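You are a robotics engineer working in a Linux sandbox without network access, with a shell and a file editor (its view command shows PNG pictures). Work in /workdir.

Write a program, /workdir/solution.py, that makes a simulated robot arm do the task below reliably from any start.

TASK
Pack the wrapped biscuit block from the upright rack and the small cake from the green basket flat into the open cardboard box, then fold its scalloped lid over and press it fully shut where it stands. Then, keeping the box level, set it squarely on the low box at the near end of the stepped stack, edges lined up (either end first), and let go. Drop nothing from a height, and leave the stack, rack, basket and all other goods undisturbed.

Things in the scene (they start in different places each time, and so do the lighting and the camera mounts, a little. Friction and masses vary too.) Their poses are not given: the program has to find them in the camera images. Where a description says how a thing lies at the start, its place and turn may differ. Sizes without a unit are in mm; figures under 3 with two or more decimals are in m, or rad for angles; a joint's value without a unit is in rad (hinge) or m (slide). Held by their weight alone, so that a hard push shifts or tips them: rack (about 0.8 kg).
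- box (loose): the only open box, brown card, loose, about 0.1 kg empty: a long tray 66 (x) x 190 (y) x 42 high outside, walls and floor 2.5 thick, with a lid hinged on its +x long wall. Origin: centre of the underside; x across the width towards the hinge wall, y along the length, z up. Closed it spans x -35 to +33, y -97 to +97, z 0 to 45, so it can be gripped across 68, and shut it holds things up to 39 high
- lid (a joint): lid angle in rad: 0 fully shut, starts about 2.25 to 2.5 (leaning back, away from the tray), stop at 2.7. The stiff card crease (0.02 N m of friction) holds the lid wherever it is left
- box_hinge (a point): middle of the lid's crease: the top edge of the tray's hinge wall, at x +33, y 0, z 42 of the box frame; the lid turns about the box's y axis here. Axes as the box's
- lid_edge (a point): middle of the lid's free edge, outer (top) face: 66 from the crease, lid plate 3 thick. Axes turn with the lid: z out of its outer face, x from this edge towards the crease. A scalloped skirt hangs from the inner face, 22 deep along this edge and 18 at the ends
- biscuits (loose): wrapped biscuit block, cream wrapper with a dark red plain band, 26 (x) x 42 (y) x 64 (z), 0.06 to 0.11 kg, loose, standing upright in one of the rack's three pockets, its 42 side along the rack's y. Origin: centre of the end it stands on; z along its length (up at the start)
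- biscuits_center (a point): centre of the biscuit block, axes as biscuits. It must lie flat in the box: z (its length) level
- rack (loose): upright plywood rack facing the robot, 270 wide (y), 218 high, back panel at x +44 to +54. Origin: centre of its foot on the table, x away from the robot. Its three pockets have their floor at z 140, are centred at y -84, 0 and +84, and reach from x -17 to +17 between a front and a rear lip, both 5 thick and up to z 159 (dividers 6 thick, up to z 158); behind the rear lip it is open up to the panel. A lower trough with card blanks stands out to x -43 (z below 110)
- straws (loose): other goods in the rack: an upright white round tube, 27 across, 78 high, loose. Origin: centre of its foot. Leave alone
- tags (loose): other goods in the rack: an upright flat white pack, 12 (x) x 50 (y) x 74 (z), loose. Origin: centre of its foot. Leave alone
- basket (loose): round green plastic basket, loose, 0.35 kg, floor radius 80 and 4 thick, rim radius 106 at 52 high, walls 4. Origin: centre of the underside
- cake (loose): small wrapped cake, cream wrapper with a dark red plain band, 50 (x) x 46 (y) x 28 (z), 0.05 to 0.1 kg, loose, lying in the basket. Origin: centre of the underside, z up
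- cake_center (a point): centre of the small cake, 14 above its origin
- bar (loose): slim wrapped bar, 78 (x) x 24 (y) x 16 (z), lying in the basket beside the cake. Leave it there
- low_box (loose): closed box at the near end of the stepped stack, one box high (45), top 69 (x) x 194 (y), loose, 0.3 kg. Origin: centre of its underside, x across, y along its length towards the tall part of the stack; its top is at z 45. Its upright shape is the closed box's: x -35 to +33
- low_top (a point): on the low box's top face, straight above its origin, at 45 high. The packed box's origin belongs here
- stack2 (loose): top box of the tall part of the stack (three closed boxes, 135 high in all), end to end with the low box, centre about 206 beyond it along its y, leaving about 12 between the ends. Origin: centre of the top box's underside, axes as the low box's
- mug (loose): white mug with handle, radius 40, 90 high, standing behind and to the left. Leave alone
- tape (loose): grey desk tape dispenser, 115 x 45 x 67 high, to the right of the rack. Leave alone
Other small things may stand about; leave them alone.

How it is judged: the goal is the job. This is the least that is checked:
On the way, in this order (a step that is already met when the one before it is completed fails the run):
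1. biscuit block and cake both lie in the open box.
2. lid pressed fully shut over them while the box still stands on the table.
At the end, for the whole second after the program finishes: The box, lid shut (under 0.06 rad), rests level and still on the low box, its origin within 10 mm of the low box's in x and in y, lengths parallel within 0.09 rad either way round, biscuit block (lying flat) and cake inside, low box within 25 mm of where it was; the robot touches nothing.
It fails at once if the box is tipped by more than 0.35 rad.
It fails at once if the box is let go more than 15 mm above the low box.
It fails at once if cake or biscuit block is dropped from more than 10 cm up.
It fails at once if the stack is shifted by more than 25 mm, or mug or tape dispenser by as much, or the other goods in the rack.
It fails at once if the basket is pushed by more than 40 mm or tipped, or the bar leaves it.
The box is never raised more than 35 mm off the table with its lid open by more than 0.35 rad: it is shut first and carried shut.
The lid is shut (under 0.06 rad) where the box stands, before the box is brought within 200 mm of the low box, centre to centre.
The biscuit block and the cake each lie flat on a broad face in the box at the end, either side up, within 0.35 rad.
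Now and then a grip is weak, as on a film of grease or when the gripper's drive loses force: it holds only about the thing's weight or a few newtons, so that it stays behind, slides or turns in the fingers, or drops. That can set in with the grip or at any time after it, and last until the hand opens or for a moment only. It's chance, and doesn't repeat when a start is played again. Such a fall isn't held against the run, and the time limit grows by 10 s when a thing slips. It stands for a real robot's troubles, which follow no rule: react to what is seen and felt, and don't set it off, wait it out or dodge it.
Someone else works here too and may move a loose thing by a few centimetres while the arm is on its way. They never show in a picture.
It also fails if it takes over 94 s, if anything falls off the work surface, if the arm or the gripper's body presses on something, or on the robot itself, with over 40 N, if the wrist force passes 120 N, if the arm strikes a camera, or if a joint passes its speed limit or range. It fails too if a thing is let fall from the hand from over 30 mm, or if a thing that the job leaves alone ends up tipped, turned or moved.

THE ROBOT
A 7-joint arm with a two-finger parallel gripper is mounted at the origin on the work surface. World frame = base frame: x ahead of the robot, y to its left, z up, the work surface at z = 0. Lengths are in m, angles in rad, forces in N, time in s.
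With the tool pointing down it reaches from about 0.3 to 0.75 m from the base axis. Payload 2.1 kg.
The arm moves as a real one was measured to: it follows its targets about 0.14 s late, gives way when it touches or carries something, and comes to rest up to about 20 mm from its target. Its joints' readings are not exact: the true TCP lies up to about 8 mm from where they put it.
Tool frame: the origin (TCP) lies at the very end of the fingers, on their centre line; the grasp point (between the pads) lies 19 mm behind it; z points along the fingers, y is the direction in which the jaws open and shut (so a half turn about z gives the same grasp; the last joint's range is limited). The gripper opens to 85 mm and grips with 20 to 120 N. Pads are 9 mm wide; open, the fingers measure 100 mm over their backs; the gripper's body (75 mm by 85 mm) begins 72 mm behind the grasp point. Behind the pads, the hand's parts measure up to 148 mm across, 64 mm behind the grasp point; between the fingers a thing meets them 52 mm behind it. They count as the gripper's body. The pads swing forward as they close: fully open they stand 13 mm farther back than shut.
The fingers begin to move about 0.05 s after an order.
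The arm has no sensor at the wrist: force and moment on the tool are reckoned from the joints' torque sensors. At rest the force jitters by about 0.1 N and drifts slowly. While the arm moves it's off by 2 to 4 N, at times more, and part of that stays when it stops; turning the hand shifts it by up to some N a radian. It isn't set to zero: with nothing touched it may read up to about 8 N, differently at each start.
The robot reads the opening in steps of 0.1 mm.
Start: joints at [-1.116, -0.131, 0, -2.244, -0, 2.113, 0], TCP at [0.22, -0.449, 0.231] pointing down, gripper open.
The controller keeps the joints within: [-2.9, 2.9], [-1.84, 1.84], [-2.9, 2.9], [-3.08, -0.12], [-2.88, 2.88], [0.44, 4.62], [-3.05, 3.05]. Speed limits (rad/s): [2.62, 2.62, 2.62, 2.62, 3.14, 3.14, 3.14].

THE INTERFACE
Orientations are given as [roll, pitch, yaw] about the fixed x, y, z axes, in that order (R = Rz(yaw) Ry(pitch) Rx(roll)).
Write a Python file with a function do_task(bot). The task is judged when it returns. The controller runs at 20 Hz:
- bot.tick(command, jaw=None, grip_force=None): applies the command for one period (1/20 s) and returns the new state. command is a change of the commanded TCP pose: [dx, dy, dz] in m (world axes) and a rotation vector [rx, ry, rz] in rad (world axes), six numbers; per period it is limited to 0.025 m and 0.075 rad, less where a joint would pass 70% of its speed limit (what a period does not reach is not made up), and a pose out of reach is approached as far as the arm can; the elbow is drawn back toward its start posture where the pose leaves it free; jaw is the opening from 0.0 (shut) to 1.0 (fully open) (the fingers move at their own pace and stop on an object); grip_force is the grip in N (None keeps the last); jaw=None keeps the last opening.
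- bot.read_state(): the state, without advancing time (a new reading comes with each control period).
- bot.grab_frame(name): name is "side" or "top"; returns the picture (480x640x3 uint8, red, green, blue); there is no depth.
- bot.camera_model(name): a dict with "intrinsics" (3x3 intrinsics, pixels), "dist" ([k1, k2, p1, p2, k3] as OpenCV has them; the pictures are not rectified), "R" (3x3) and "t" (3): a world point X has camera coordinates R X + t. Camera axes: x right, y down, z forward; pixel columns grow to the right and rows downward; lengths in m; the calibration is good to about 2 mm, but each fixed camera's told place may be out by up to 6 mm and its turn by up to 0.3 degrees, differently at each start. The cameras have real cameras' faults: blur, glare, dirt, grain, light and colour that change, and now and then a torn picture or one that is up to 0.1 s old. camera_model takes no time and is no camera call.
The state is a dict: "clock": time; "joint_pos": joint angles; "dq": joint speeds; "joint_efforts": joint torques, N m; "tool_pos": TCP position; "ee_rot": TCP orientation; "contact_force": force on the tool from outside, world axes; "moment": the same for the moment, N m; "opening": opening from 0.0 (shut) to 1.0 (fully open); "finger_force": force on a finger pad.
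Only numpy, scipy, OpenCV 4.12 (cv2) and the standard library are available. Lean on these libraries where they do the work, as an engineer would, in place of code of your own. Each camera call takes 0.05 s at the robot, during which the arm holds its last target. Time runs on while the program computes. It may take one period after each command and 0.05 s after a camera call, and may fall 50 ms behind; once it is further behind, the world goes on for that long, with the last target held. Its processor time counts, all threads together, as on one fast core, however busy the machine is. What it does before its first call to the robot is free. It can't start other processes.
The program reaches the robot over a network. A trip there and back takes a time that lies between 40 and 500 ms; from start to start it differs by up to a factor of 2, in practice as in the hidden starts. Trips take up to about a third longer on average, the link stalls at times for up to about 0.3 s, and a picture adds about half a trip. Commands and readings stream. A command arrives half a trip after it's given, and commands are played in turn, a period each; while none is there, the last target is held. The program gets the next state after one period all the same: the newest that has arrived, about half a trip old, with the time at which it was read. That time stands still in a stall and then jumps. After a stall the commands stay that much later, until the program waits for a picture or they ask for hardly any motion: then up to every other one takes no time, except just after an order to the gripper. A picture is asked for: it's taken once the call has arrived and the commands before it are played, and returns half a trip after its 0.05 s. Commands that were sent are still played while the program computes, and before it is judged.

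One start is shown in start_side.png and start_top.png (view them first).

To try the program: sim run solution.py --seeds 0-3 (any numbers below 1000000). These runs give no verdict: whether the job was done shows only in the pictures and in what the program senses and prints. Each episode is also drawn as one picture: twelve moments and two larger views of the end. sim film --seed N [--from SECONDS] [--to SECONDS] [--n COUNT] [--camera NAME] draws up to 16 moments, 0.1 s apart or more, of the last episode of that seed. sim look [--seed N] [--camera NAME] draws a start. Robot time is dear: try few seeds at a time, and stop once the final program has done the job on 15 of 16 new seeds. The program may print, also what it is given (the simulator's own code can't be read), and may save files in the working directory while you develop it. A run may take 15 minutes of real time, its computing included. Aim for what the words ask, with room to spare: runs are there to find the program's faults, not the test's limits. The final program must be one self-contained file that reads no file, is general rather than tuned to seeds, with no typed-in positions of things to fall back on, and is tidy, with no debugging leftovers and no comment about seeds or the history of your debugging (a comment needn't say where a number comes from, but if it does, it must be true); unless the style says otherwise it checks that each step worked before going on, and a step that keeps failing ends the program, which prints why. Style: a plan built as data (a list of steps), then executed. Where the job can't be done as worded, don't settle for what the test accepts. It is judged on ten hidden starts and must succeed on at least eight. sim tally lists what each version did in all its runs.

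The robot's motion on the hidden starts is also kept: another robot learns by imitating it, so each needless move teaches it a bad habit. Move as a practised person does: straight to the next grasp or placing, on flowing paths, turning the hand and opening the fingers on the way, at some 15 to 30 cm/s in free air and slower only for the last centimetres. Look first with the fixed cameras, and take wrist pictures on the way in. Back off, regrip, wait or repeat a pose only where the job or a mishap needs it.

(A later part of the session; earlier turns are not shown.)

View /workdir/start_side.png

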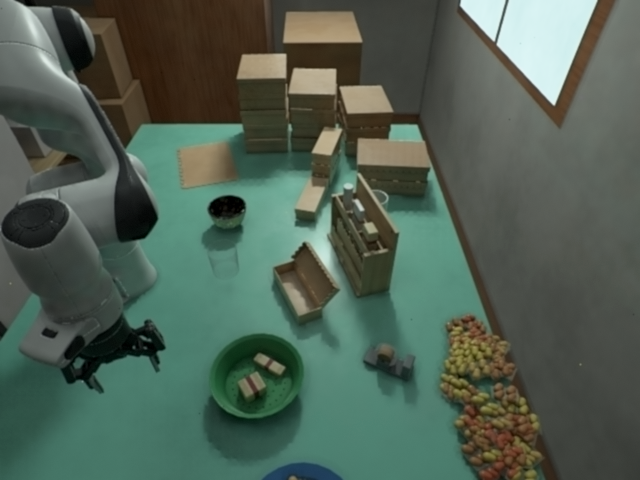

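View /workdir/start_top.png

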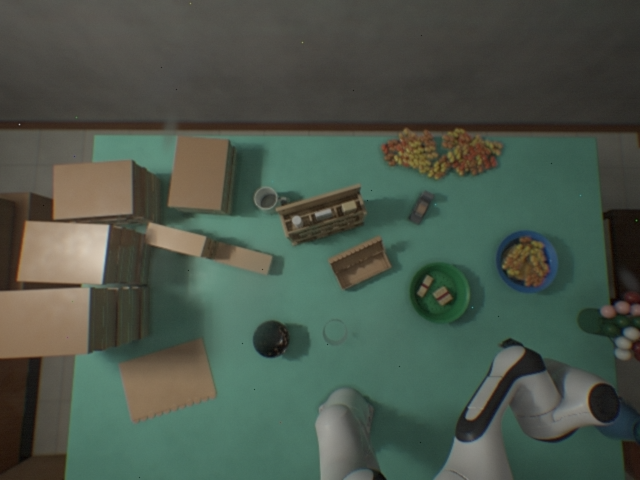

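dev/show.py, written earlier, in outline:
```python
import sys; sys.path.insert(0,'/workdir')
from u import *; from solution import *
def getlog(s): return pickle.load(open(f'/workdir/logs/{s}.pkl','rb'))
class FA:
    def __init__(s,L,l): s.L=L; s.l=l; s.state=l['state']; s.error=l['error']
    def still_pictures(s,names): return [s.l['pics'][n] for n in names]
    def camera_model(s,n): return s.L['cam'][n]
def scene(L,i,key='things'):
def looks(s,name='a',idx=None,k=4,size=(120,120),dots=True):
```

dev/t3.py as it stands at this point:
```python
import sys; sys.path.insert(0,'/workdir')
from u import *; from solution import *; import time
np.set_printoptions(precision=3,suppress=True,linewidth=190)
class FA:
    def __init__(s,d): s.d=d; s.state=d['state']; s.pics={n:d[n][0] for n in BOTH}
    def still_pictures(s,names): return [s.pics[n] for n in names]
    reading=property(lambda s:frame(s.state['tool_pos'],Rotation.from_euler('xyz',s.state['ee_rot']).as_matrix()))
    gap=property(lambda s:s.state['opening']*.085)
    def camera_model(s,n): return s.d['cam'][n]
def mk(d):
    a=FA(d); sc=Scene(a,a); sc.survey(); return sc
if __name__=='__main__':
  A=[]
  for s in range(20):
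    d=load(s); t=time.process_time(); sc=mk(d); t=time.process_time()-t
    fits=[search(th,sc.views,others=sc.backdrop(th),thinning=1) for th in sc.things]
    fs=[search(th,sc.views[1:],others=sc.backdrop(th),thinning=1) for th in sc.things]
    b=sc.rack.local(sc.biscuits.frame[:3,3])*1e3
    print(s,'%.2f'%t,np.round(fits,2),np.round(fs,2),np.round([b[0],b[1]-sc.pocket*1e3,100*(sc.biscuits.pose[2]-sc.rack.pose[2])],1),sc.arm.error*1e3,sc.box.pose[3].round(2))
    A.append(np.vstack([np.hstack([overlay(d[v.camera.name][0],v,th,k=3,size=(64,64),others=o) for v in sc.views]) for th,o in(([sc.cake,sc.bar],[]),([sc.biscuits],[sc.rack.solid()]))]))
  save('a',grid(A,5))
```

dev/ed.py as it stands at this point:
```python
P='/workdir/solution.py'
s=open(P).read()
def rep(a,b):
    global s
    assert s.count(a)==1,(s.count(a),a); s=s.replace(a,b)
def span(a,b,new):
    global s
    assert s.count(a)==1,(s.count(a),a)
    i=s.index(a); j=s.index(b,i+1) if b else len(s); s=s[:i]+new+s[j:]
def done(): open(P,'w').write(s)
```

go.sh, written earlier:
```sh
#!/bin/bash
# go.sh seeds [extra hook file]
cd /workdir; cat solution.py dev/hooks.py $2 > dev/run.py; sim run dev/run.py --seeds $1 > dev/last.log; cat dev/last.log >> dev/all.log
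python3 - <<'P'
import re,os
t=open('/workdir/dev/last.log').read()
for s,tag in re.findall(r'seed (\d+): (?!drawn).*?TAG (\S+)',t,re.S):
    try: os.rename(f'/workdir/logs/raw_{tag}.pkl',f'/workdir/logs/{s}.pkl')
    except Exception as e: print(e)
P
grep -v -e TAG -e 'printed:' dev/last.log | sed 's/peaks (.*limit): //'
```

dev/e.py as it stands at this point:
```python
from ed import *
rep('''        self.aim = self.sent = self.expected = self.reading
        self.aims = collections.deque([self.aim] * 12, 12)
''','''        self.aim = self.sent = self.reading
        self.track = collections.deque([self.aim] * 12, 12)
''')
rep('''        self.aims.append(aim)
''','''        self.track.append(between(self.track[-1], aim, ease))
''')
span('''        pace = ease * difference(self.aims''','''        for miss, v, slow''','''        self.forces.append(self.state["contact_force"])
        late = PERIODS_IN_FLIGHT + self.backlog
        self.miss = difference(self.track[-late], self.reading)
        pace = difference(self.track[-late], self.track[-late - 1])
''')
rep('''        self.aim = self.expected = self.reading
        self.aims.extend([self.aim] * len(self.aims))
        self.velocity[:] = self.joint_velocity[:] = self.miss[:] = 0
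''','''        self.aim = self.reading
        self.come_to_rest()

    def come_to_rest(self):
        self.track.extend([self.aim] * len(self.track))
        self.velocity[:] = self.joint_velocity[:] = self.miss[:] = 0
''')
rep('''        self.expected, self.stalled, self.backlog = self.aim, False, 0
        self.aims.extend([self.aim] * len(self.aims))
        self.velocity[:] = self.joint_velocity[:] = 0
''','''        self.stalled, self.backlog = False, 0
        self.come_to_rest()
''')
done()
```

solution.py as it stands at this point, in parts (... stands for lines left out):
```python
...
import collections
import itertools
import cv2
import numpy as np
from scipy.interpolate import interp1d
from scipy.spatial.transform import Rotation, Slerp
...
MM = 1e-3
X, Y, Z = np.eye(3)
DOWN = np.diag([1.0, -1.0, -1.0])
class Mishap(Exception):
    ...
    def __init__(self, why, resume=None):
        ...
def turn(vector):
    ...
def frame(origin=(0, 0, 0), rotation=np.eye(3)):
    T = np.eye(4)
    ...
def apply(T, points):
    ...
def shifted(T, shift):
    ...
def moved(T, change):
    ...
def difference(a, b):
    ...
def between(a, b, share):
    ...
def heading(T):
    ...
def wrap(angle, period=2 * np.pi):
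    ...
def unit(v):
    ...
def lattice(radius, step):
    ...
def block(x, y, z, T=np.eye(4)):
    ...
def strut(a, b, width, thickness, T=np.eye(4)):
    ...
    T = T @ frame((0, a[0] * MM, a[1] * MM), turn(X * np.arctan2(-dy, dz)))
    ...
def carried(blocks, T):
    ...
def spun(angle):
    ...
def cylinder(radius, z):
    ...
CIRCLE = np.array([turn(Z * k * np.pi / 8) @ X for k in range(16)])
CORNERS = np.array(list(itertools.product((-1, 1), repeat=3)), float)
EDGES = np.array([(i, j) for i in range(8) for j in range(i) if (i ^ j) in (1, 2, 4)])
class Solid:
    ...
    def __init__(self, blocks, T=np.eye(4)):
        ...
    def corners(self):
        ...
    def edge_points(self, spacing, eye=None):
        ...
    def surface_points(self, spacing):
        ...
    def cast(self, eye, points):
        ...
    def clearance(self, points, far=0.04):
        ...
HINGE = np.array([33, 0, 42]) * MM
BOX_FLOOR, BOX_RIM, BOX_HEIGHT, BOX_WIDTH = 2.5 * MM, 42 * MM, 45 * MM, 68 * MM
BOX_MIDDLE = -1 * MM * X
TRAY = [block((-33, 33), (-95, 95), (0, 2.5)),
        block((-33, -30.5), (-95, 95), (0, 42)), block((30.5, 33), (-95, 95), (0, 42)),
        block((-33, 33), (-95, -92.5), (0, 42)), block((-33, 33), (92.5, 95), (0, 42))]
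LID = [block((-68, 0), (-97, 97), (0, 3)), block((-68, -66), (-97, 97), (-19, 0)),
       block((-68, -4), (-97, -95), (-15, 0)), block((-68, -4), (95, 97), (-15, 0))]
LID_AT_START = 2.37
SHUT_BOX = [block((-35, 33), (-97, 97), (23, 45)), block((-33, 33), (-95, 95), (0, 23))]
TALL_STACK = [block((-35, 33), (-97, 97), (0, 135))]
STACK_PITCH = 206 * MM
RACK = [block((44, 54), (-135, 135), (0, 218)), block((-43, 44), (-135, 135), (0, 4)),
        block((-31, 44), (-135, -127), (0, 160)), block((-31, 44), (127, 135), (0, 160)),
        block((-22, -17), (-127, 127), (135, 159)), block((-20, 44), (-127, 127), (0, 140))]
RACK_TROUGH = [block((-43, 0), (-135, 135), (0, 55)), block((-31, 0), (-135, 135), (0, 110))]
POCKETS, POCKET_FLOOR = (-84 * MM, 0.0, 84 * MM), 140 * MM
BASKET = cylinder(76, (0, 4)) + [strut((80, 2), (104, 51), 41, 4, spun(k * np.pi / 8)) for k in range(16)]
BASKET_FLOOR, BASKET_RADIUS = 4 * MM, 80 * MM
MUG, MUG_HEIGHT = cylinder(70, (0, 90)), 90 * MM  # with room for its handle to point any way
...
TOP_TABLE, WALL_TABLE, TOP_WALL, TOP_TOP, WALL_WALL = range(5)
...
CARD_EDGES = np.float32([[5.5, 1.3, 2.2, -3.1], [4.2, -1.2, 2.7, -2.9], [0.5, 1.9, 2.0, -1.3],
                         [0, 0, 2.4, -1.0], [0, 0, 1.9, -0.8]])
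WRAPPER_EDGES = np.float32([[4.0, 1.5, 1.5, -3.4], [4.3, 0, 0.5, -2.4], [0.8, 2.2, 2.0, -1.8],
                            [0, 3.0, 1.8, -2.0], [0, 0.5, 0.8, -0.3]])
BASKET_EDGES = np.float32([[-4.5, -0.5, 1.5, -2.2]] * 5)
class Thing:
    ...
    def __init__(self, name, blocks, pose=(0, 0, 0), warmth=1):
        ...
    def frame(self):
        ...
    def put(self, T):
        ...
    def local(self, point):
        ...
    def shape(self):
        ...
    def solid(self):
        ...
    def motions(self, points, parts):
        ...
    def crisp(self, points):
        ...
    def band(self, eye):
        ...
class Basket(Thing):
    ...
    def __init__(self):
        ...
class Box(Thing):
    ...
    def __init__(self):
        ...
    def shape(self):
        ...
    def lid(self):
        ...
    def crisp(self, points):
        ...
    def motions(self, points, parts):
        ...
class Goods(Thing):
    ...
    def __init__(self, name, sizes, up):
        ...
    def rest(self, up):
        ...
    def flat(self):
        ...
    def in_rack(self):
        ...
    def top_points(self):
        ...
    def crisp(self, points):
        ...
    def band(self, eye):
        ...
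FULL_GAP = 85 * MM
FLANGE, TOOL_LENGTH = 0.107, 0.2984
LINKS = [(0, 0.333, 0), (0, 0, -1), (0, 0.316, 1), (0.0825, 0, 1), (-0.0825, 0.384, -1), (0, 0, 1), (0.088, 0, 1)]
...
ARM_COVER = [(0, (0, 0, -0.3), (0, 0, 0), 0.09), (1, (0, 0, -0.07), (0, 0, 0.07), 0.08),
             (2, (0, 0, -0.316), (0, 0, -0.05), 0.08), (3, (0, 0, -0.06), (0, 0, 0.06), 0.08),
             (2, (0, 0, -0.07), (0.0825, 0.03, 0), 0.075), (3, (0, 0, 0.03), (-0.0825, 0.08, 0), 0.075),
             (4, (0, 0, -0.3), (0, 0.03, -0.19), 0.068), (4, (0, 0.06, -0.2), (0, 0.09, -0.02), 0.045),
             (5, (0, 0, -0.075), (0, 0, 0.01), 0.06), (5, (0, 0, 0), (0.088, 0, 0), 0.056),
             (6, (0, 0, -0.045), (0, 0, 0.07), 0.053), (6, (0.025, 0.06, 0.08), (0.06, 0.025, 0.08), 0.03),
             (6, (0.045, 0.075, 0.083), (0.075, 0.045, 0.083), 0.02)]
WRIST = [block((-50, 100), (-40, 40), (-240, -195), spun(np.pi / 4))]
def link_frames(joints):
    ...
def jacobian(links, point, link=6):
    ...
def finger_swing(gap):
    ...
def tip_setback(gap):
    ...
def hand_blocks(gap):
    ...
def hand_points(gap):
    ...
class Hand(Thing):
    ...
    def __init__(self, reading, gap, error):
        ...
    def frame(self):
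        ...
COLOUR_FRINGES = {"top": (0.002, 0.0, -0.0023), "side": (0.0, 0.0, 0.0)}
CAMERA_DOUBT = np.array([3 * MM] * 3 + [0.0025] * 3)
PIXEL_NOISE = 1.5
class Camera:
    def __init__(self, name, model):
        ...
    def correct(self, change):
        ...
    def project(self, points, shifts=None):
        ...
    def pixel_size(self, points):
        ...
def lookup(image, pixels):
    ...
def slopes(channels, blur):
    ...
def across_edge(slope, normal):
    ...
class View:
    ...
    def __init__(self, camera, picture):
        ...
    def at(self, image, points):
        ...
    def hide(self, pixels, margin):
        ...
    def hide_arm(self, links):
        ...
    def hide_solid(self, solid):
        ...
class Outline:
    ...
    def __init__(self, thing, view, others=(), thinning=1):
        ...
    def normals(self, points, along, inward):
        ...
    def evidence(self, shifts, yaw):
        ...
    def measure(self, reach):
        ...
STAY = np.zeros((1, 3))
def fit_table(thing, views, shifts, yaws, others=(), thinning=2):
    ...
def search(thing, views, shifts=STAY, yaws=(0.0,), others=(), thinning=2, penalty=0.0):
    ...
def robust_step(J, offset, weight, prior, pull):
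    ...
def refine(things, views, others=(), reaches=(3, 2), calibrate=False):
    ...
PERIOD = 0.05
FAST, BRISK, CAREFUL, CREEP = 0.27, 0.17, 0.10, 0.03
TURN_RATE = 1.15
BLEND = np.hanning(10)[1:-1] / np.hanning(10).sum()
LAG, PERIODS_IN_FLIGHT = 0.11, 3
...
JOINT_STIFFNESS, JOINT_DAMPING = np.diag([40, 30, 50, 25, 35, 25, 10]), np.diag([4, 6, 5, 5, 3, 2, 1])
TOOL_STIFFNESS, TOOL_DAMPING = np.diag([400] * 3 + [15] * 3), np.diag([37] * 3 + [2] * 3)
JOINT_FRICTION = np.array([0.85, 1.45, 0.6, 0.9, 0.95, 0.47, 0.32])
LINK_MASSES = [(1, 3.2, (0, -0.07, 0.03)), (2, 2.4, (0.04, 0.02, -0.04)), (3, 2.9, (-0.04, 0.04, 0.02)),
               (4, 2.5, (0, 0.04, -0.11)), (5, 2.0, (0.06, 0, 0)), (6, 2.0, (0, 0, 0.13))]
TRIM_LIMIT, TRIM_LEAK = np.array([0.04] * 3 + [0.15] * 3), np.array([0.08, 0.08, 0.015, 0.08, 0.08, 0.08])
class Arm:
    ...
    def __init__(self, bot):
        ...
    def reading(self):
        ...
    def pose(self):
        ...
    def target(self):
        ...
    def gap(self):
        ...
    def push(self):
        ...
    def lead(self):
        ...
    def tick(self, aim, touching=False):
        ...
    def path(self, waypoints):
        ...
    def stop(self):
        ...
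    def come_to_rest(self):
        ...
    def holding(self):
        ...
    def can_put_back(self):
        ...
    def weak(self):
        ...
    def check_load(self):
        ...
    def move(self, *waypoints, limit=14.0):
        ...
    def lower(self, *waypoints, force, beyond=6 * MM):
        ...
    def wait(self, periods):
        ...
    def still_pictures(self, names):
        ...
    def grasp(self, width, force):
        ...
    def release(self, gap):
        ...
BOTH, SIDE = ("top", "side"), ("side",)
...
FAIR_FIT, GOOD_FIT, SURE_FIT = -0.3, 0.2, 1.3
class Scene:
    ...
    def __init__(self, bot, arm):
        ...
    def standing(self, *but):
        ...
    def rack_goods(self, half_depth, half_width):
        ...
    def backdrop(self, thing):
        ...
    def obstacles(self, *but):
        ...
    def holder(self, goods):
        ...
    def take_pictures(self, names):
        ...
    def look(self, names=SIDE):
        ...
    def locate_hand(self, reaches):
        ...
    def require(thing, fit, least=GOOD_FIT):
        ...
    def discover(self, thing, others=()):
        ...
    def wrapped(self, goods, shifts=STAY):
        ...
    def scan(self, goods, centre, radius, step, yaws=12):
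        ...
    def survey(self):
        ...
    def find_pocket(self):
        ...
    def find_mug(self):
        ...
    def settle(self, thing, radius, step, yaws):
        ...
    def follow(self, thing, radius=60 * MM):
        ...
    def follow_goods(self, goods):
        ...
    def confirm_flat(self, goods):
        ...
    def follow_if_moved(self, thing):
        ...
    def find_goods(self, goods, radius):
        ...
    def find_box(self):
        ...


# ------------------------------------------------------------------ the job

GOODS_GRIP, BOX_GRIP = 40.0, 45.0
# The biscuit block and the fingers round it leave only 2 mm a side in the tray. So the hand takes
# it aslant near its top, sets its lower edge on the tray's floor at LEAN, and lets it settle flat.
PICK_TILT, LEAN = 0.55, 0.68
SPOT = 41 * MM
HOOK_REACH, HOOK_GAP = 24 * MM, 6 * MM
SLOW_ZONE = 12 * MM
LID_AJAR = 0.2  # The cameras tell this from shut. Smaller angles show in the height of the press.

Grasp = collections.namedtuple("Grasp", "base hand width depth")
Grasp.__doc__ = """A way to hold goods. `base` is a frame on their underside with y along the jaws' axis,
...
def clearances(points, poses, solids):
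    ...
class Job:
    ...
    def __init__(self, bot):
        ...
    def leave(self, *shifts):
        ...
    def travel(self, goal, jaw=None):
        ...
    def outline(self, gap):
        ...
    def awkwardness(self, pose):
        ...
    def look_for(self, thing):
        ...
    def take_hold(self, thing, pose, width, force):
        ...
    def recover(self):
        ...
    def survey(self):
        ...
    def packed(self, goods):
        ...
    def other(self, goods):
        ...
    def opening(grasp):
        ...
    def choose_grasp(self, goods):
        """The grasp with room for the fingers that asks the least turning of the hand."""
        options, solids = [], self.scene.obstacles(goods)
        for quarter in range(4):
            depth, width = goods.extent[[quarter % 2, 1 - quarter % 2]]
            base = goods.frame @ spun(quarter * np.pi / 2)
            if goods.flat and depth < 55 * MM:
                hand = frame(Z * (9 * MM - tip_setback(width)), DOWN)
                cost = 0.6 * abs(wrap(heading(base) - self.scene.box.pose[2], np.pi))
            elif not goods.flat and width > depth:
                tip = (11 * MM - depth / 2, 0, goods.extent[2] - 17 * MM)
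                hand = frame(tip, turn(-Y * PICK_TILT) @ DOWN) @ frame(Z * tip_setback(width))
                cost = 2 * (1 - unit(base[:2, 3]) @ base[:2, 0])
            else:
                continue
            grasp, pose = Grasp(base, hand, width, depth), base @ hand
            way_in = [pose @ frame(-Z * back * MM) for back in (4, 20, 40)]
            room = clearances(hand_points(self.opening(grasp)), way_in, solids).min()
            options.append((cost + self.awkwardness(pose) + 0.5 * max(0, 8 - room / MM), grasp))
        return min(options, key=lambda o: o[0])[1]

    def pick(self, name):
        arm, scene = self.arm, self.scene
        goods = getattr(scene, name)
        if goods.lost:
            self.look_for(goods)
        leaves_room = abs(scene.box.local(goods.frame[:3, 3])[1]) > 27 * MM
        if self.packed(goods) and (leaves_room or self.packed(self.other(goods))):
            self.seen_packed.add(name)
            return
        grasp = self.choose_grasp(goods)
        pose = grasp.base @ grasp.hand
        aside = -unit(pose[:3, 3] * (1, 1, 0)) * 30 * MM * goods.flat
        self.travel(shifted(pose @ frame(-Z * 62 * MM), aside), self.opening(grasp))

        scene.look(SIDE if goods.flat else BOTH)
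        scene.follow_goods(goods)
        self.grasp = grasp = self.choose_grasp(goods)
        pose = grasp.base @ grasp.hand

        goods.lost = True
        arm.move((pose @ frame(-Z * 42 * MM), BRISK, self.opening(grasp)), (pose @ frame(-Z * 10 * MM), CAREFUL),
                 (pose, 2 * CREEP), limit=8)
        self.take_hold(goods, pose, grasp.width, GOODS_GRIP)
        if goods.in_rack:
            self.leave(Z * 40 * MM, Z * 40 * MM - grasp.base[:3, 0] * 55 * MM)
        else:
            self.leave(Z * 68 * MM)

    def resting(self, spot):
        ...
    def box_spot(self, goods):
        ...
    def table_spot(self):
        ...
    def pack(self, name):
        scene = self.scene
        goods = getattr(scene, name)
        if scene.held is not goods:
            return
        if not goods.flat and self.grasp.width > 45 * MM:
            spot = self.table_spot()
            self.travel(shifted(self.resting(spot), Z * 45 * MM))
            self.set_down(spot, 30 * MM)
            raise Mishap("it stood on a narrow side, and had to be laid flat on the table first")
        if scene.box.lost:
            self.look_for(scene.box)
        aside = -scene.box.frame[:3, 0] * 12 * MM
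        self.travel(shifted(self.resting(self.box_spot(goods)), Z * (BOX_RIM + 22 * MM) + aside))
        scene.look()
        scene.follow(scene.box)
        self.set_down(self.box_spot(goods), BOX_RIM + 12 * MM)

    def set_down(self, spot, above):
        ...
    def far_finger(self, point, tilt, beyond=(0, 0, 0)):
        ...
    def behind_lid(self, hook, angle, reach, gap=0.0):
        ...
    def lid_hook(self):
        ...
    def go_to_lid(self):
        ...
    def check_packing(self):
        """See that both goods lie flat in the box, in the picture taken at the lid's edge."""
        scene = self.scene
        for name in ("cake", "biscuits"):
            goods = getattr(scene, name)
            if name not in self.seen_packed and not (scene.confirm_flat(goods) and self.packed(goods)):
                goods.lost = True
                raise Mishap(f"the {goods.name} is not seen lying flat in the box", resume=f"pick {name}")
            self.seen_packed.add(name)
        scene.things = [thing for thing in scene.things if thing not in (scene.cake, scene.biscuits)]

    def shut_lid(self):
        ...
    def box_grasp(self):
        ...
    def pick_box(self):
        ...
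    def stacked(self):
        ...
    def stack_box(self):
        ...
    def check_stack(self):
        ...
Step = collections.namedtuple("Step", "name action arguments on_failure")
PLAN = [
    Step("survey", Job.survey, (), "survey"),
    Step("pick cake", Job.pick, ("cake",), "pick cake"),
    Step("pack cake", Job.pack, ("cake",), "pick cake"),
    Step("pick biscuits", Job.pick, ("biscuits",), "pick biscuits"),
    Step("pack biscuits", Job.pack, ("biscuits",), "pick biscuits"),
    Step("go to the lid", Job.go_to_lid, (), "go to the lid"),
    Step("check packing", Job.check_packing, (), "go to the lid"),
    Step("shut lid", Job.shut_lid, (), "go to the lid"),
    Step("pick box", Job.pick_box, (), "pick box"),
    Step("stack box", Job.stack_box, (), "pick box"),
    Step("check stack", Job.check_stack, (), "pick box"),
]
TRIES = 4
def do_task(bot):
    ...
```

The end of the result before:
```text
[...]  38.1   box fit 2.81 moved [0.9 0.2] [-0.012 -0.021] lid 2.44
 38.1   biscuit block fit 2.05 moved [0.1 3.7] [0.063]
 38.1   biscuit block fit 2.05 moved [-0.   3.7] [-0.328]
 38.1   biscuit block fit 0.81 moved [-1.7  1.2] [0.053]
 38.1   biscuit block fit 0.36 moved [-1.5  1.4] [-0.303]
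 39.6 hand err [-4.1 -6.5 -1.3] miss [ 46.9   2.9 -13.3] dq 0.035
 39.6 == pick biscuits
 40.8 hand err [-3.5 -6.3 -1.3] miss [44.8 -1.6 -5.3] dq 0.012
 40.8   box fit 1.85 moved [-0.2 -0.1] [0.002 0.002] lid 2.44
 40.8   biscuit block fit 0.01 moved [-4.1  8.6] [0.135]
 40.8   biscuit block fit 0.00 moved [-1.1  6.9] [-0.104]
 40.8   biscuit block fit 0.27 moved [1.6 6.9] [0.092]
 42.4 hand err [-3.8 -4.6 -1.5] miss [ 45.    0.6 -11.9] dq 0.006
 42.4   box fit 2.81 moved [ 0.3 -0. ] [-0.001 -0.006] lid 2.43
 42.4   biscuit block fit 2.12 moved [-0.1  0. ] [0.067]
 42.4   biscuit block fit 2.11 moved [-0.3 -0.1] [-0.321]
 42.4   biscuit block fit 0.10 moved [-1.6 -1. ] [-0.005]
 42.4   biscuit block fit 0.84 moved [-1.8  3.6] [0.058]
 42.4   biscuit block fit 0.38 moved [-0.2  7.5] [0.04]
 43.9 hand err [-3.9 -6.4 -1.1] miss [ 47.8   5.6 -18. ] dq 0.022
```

```bash
cd /workdir/dev && export OMP_NUM_THREADS=1 OPENBLAS_NUM_THREADS=1 && python3 -c "
from show import *
ticks(4,t0=12,t1=36); looks(4,idx=range(5,14),k=3,size=(160,160))"
```

View /workdir/pics/b.png

View /workdir/pics/a.png

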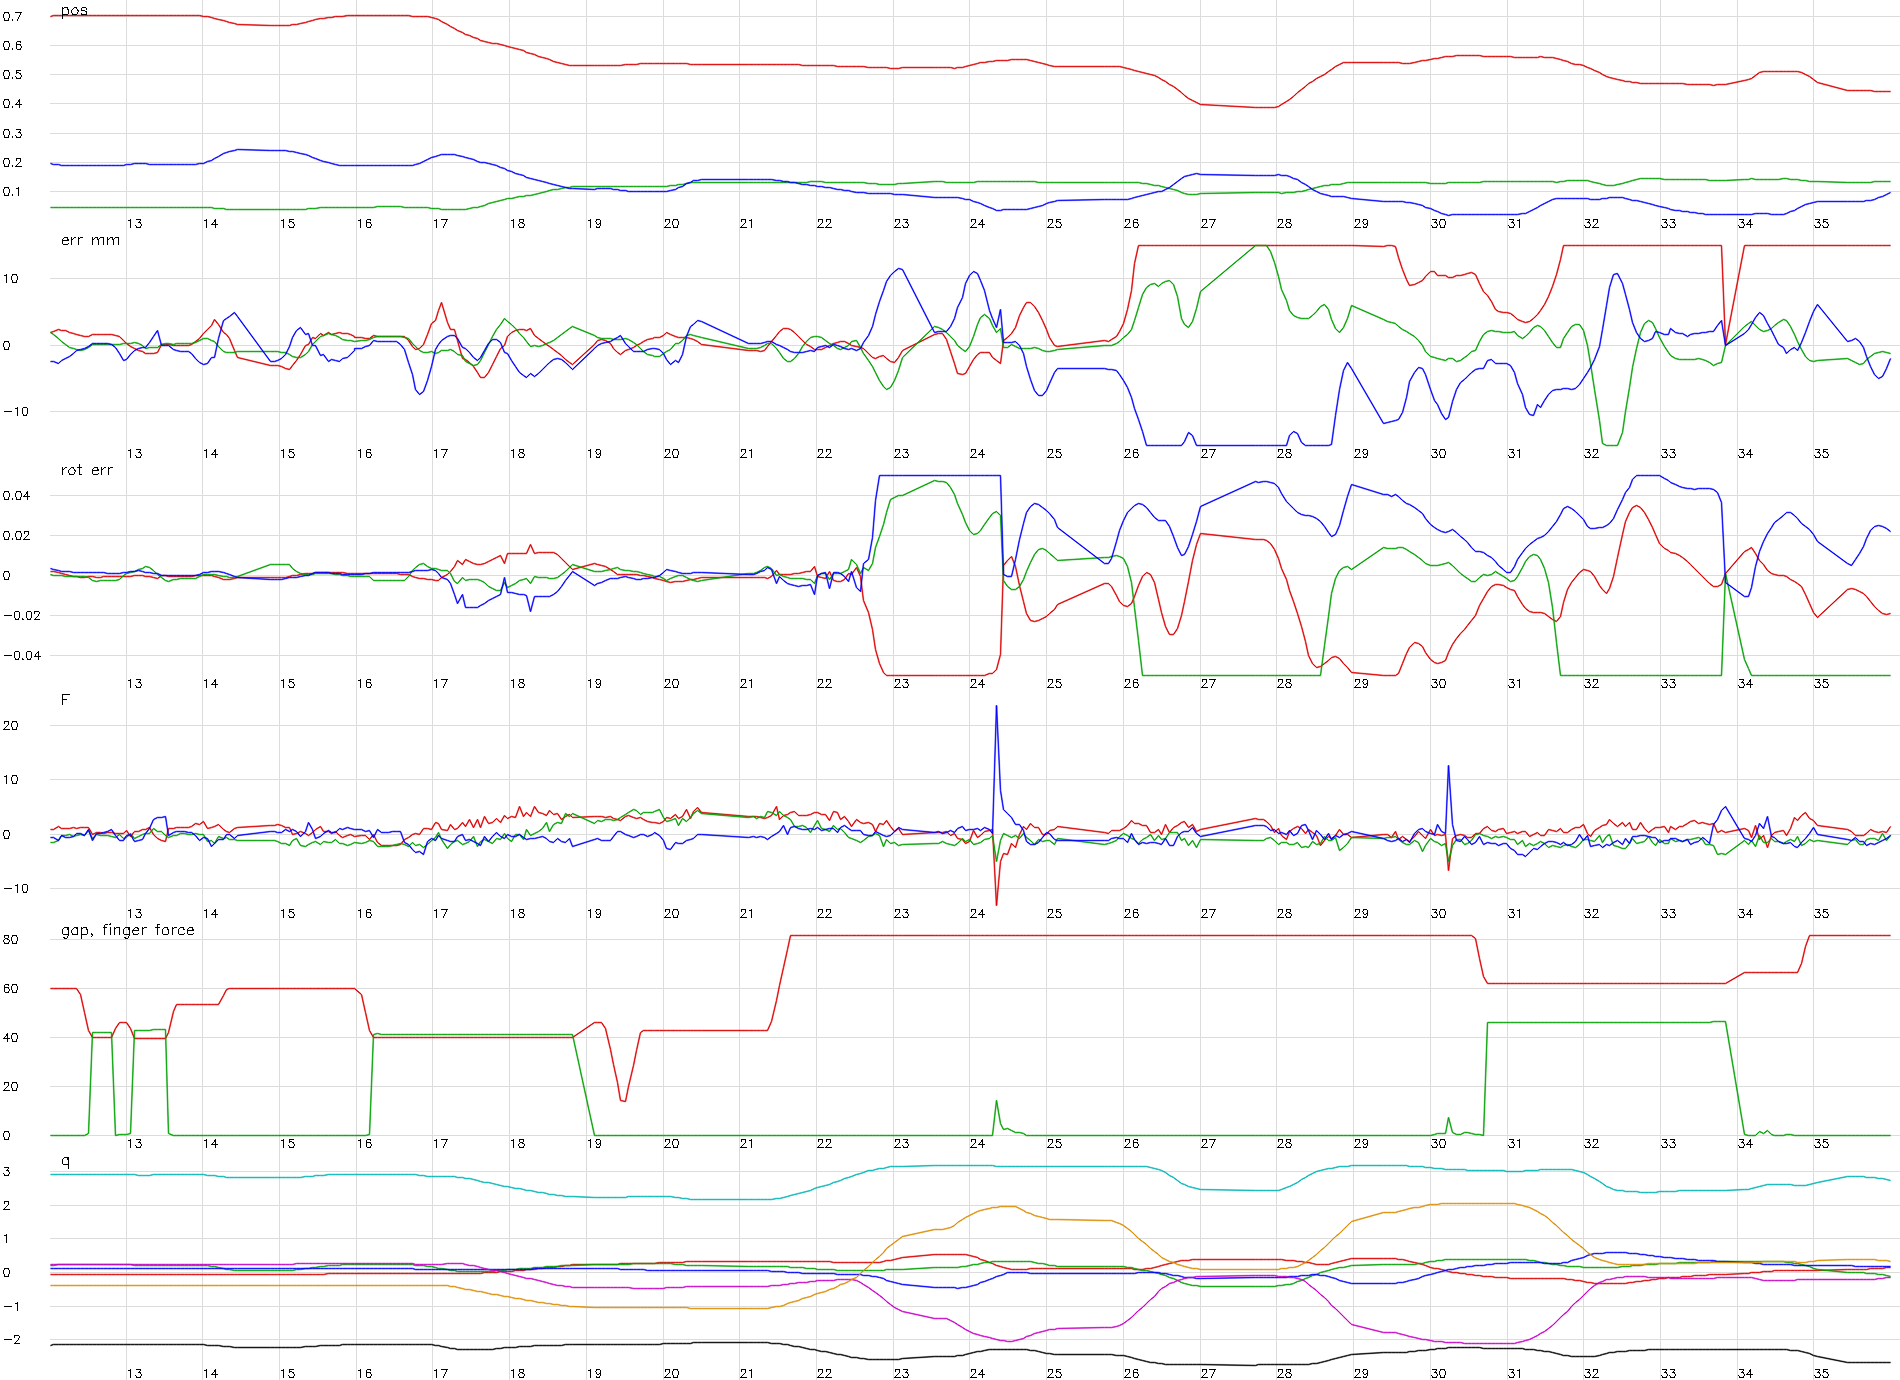

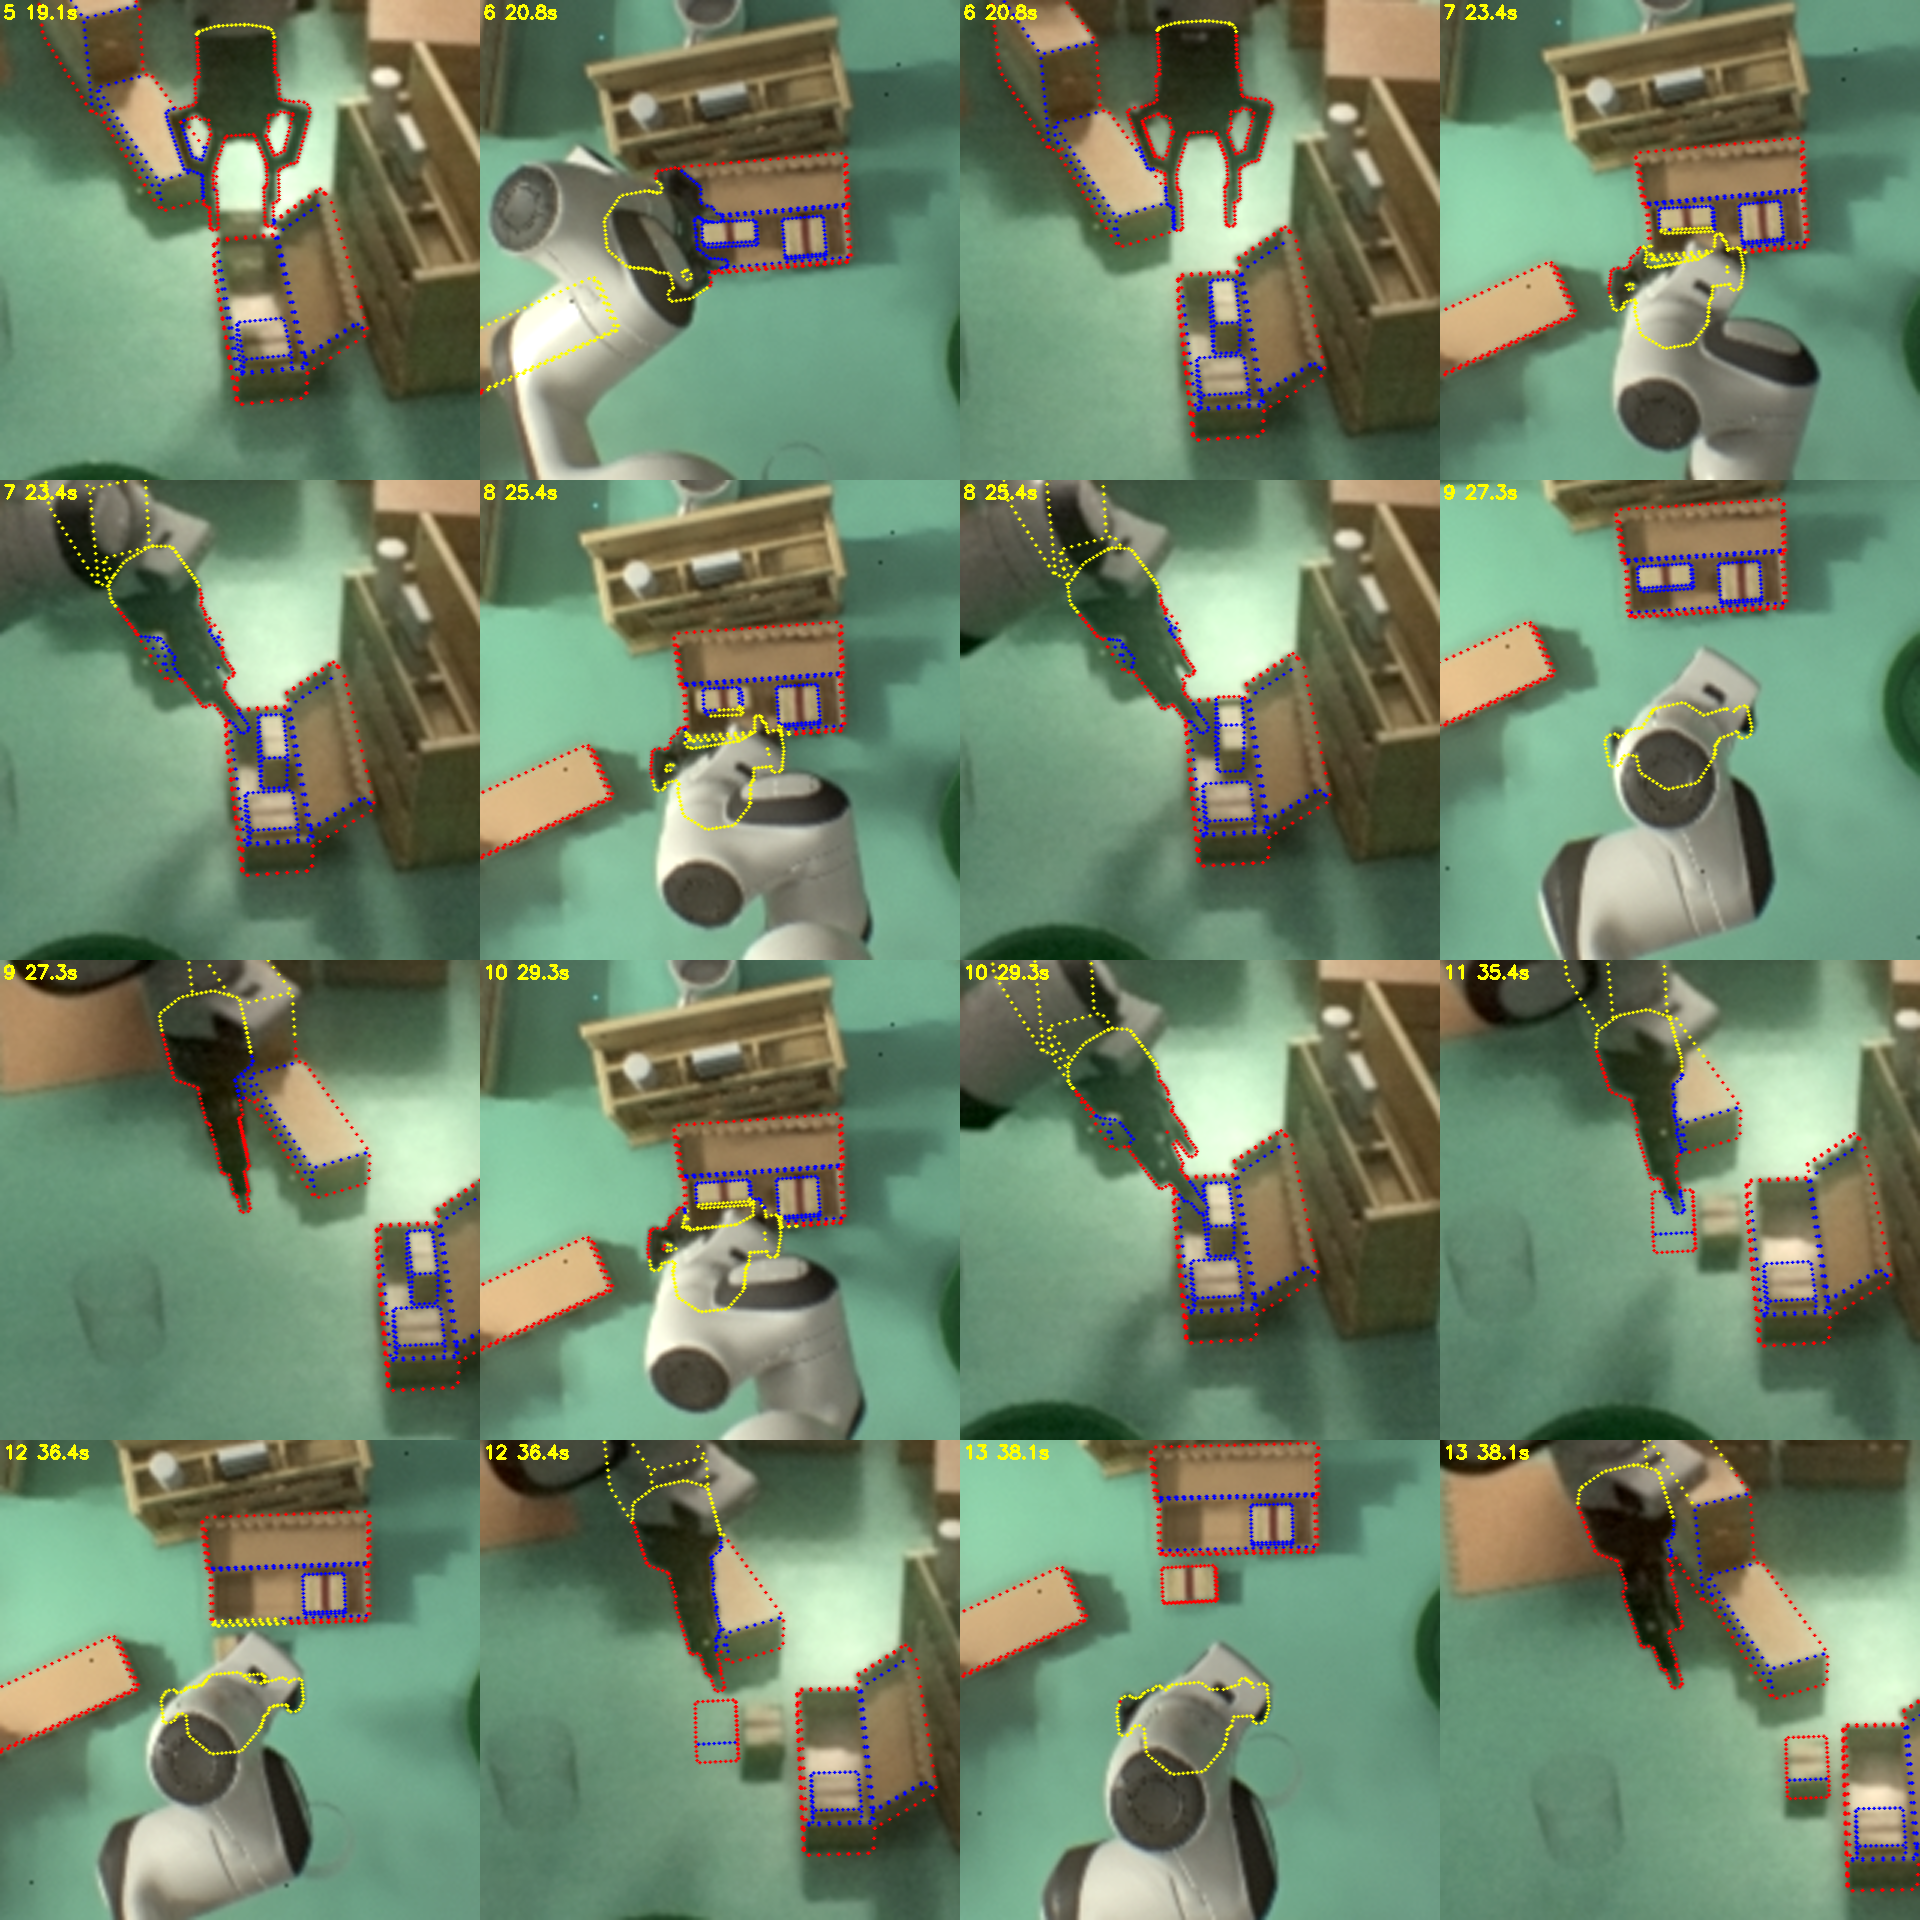

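```bash
cd /workdir/dev && export OMP_NUM_THREADS=1 OPENBLAS_NUM_THREADS=1 && cat > t11.py <<'E'
from t3 import *
import solution as S
q0=np.array([-1.116,-0.131,0,-2.244,0,2.113,0])
def fk(q): return link_frames(q)[6]@frame(Z*TOOL_LENGTH)
R0=None
def ik(T,q):
    for _ in range(200):
        e=difference(T,fk(q)); J=jacobian(link_frames(q),Z*TOOL_LENGTH); J[:,2]=0
        q=q+.3*J.T@np.linalg.solve(J@J.T+1e-4*np.eye(6),e)
    return q
import os
if not os.path.exists('surv.pkl'):
    pickle.dump([(sc.rack.frame,sc.biscuits.frame,sc.box.pose) for sc in (mk(load(s)) for s in range(20))],open('surv.pkl','wb'))
for rack,b,box in pickle.load(open('surv.pkl','rb')):
    o=[]
    for t in (.55,.42):
        T=b@frame((-.002,0,.047),turn(-Y*t)@DOWN)@frame(Z*tip_setback(.042))
        for P in (T,shifted(T,Z*.04-b[:3,0]*.055)):
            o+=list(ik(P,np.array([0,0,0,-2.2,0,2.5,0]))[4:6])
    print(b[:2,3],'%.2f'%wrap(heading(b)-np.arctan2(b[1,3],b[0,3])),np.round(o,2))
box=Box()
for lid in (2.25,2.37):
  box.pose[3]=lid
  for t in (.55,.45,.35,.2):
    hand=frame((-.002,0,.047),turn(-Y*t)@DOWN)@frame(Z*tip_setback(.042))
    T=frame((-.002,SPOT,BOX_FLOOR))@spun(np.pi/2)@frame(-X*.032,turn(Y*(np.pi/2-LEAN)))@frame(-X*.013)@hand
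    pad=.0225
    pts=lambda g:Solid(hand_blocks(g)).surface_points(.003)
    print(lid,t,T[:3,3],[ '%.1f'%(1e3*s.clearance(apply(T,pts(g)))) for g in (.042,.0465) for s in (Solid(TRAY),Solid(carried(LID,box.lid)))], '%.1f'%(1e3*box.solid().clearance(apply(T,hand_points(.0465)))))
E
python3 t11.py; python3 - <<'E'
from show import *
for s in (8,10):
    T=getlog(s)['ticks']; tr=np.array([x[5] for x in T]); print(tr.min(0),tr.max(0))
E
```

```text
[ 0.695 -0.076] 0.25 [0.51 2.87 0.48 2.82 0.25 2.69 0.26 2.64]
[ 0.693 -0.011] -0.08 [-0.19  2.96 -0.18  2.91 -0.08  2.73 -0.08  2.69]
[ 0.715 -0.084] 0.04 [0.09 2.93 0.09 2.89 0.04 2.7  0.04 2.67]
[0.703 0.132] -0.20 [-0.42  2.88 -0.4   2.84 -0.2   2.68 -0.21  2.65]
[0.698 0.039] 0.16 [0.36 2.92 0.34 2.87 0.16 2.71 0.17 2.67]
[0.698 0.068] -0.06 [-0.16  2.95 -0.15  2.9  -0.07  2.72 -0.07  2.68]
[ 0.701 -0.064] 0.15 [0.34 2.92 0.32 2.88 0.15 2.71 0.16 2.67]
[0.584 0.041] 0.12 [0.41 3.03 0.3  2.92 0.16 2.82 0.14 2.72]
[ 0.614 -0.104] -0.03 [-0.11  3.03 -0.08  2.94 -0.04  2.81 -0.04  2.73]
[0.702 0.052] -0.13 [-0.3   2.93 -0.29  2.88 -0.14  2.71 -0.14  2.67]
[0.708 0.094] -0.02 [-0.04  2.94 -0.04  2.9  -0.02  2.71 -0.02  2.68]
[ 0.69  -0.171] 0.34 [0.59 2.81 0.57 2.75 0.32 2.64 0.32 2.6 ]
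[ 0.701 -0.103] 0.19 [0.4  2.9  0.38 2.85 0.19 2.69 0.19 2.66]
[ 0.664 -0.012] 0.21 [0.5  2.93 0.45 2.87 0.23 2.74 0.23 2.68]
[0.687 0.087] -0.10 [-0.25  2.95 -0.23  2.9  -0.11  2.73 -0.11  2.69]
[ 0.66  -0.044] -0.07 [-0.21  2.99 -0.18  2.92 -0.09  2.77 -0.08  2.71]
[0.591 0.207] -0.29 [-0.66  2.91 -0.57  2.82 -0.33  2.75 -0.31  2.66]
[ 0.671 -0.001] -0.09 [-0.25  2.98 -0.22  2.91 -0.11  2.76 -0.1   2.7 ]
[0.703 0.05 ] -0.02 [-0.06  2.95 -0.05  2.91 -0.03  2.72 -0.03  2.69]
[ 0.704 -0.065] -0.02 [-0.05  2.95 -0.05  2.9  -0.02  2.72 -0.02  2.68]
2.25 0.55 [-0.002  0.036  0.042] ['0.2', '6.5', '0.9', '4.3'] 0.9
2.25 0.45 [-0.002  0.035  0.042] ['-0.0', '6.5', '0.4', '4.3'] 0.4
2.25 0.35 [-0.002  0.035  0.042] ['-0.0', '6.2', '-0.0', '4.3'] -0.0
2.25 0.2 [-0.002  0.035  0.042] ['-0.0', '3.3', '-0.4', '2.3'] -0.3
2.37 0.55 [-0.002  0.036  0.042] ['0.2', '6.5', '0.9', '4.3'] 0.9
2.37 0.45 [-0.002  0.035  0.042] ['-0.0', '6.5', '0.4', '4.3'] 0.4
2.37 0.35 [-0.002  0.035  0.042] ['-0.0', '6.5', '-0.0', '4.3'] -0.0
2.37 0.2 [-0.002  0.035  0.042] ['-0.0', '6.5', '-0.4', '4.3'] -0.3
[-0.002 -0.001 -0.    -0.005 -0.007 -0.006] [0.002 0.001 0.007 0.003 0.    0.001]
[-0.002 -0.002 -0.    -0.004 -0.01  -0.006] [0.002 0.003 0.008 0.002 0.001 0.008]
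```

```bash
cd /workdir/dev && export OMP_NUM_THREADS=1 OPENBLAS_NUM_THREADS=1 && cat > e.py <<'E'
from ed import *
rep('''        self.stalled, self.backlog = False, 0
        self.come_to_rest()
''','''        self.stalled, self.backlog = False, 0
        shift, rotation = np.linalg.norm(difference(self.aim, self.reading).reshape(2, 3), axis=1)
        if shift > 14 * MM or rotation > 0.045:
            # Near a singular pose the controller cuts commands short. Start afresh from here.
            self.aim, self.trim = self.reading, np.clip(self.trim, -0.004, 0.004)
            self.sent = moved(self.aim, self.lead() + self.trim)
        self.come_to_rest()
''')
rep('''PICK_TILT, LEAN = 0.55, 0.68
''','''# Low down, the tilt used at the rack would stretch the wrist straight.
RACK_TILT, TABLE_TILT, LEAN = 0.48, 0.25, 0.68
''')
rep('''                hand = frame(tip, turn(-Y * PICK_TILT) @ DOWN) @ frame(Z * tip_setback(width))
                cost = 2 * (1 - unit(base[:2, 3]) @ base[:2, 0])''','''                tilt = RACK_TILT if goods.in_rack else TABLE_TILT
                hand = frame(tip, turn(-Y * tilt) @ DOWN) @ frame(Z * tip_setback(width))
                cost = 2 * (1 - unit(base[:2, 3]) @ base[:2, 0])''')
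rep('''        if goods.lost:
            self.look_for(goods)
        leaves_room''','''        just_found = goods.lost
        if goods.lost:
            self.look_for(goods)
        leaves_room''')
rep('''        scene.follow_goods(goods)
''','''        if not just_found:
            scene.follow_goods(goods)
''')
rep('''            raise Mishap("it stood on a narrow side''','''            goods.lost = True
            raise Mishap("it stood on a narrow side''')
done()
E
python3 e.py
(cat inj.py; echo "FAULTS=[('biscuit block',lambda d,j:hz(d)>.1 and d[2]<-.07),('box',lambda d,j:hz(d)>.08)]") > i1.py
./go.sh 4 dev/i1.py; python3 show.py 4 | grep -v 'biscuit block fit -'
```

```text
seed 4: ran (29.63 s, 1.12 s of it while the program computed)
  {'wrist_N': 10.71, 'joint_speed': 0.38}
    15.0 s, pack biscuits: it slipped out of the fingers
    23.8 s, pack biscuits: it stood on a narrow side, and had to be laid flat on the table first
    24.9 s, pick biscuits: the box is not to be seen (fit -1.42)
    26.0 s, pick biscuits: the box is not to be seen (fit -1.62)
    27.1 s, pick biscuits: the box is not to be seen (fit -1.89)
    28.2 s, pick biscuits: the box is not to be seen (fit -1.98)
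    giving up: 'pick biscuits' failed 4 times
seed 4 drawn, picture: /workdir/pics/film_32_4.png
1 run
seed 4
  0.0 == survey
  0.3 hand err [-6.1 -2.3 -0.9] miss [-0. -0.  0.] dq 0.002
  0.3 == pick cake
  2.5 hand err [-8.5 -3.1 -2.6] miss [ 0.4 -0.2 -3.2] dq 0.147
  2.5   bar fit 3.84 moved [ 0.2 -0.6] [-0.003]
  2.5   cake fit 3.22 moved [ 0.5 -0.1] [-0.008]
  4.3 grasp None gap 48.0 force 42.6 miss [ 0.8 -0.7 -0.9 -3.4  1.2 -0.1]
  4.3 == pack cake
  7.2 hand err [-5.9 -4.9 -2.1] miss [ 0.2  1.6 -2.5] dq 0.070
  7.2   box fit 0.98 moved [-0.   0.9] [-0.009  0.037] lid 2.43
  8.6 lower -> 0.1 miss [-0.1 -0.9  0.1 -3.4 -0.2  3. ] push [-7.9  0.3 20.8]
  8.8 == pick biscuits
 10.7 hand err [-5.1 -6.5 -2.2] miss [ 0.4 -0.4 -2.7] dq 0.004
 10.7   rack fit 1.34 moved [ 0.  -0.4] [0.001]
 10.7   biscuit block fit 2.02 moved [0.  1.3] [0.011]
 12.3 grasp None gap 40.0 force 42.0 miss [ 1.5 -0.   0.5 -1.5 -2.9  1.6]
 12.3 == pack biscuits
 14.5 INJECT biscuit block at [0.537 0.102 0.116]
 14.9 hand err [-3.3 -7.6 -1.4] miss [0.6 1.6 0.1] dq 0.054
 14.9   box fit 0.76 moved [1.  0.1] [-0.012  0.039] lid 2.47
 15.0 lower -> MISHAP it slipped out of the fingers miss [-10.5  -1.3  65.3   5.9   0.6   5.9] push [-0.   0.6 -0.2]
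 15.4 == pick biscuits
 16.5 hand err [-3.1 -7.1 -1.7] miss [-0.2 -0.9 -0.1] dq 0.007
 16.5   box fit 2.24 moved [-1.4 -1.2] [0.008 0.02 ] lid 2.49
 16.5   biscuit block fit 0.30 moved [-4.4  0.5] [0.085] in box [-2. 62.  2.]
 16.5   biscuit block fit 0.26 moved [-5.4  0.2] [-0.258] in box [-3. 62.  2.]
 16.5   biscuit block fit 0.77 moved [0.7 5.7] [0.06] in box [-3. 61.  2.]
 19.2 hand err [-3.9 -6.4 -1.7] miss [0.2 1.1 0.8] dq 0.010
 20.6 grasp None gap 63.9 force 47.3 miss [  3.9   1.6   1.6   3.2 -10.4   3.4]
 20.6 == pack biscuits
 23.6 lower -> 21.0 miss [-1.8 -2.4 21.  -1.1  3.  -6.7] push [-5.4 -0.4  6.3]
 23.8 == pick biscuits
 24.9 hand err [-2.6 -5.8 -0.2] miss [-2.6  0.2  3.5] dq 0.007
 24.9   box fit -1.42 moved [-26.5  44.5] [ 0.326 -0.025] lid 2.47
 24.9 == pick biscuits
 26.0 hand err [-2.2 -7.1 -0.2] miss [ 0.7 -0.6  0.3] dq 0.004
 26.0   box fit -1.62 moved [-25.5  38.9] [ 0.313 -0.058] lid 2.43
 26.0 == pick biscuits
 27.1 hand err [-1.6 -7.2 -0.6] miss [ 0.  -1.2 -0.2] dq 0.002
 27.1   box fit -1.89 moved [-32.4  42.4] [0.324 0.108] lid 2.60
 27.1 == pick biscuits
 28.2 hand err [-1.  -7.2 -0.5] miss [ 0.1 -1.1 -0.6] dq 0.003
 28.2   box fit -1.98 moved [-31.2  39. ] [0.316 0.111] lid 2.60
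```

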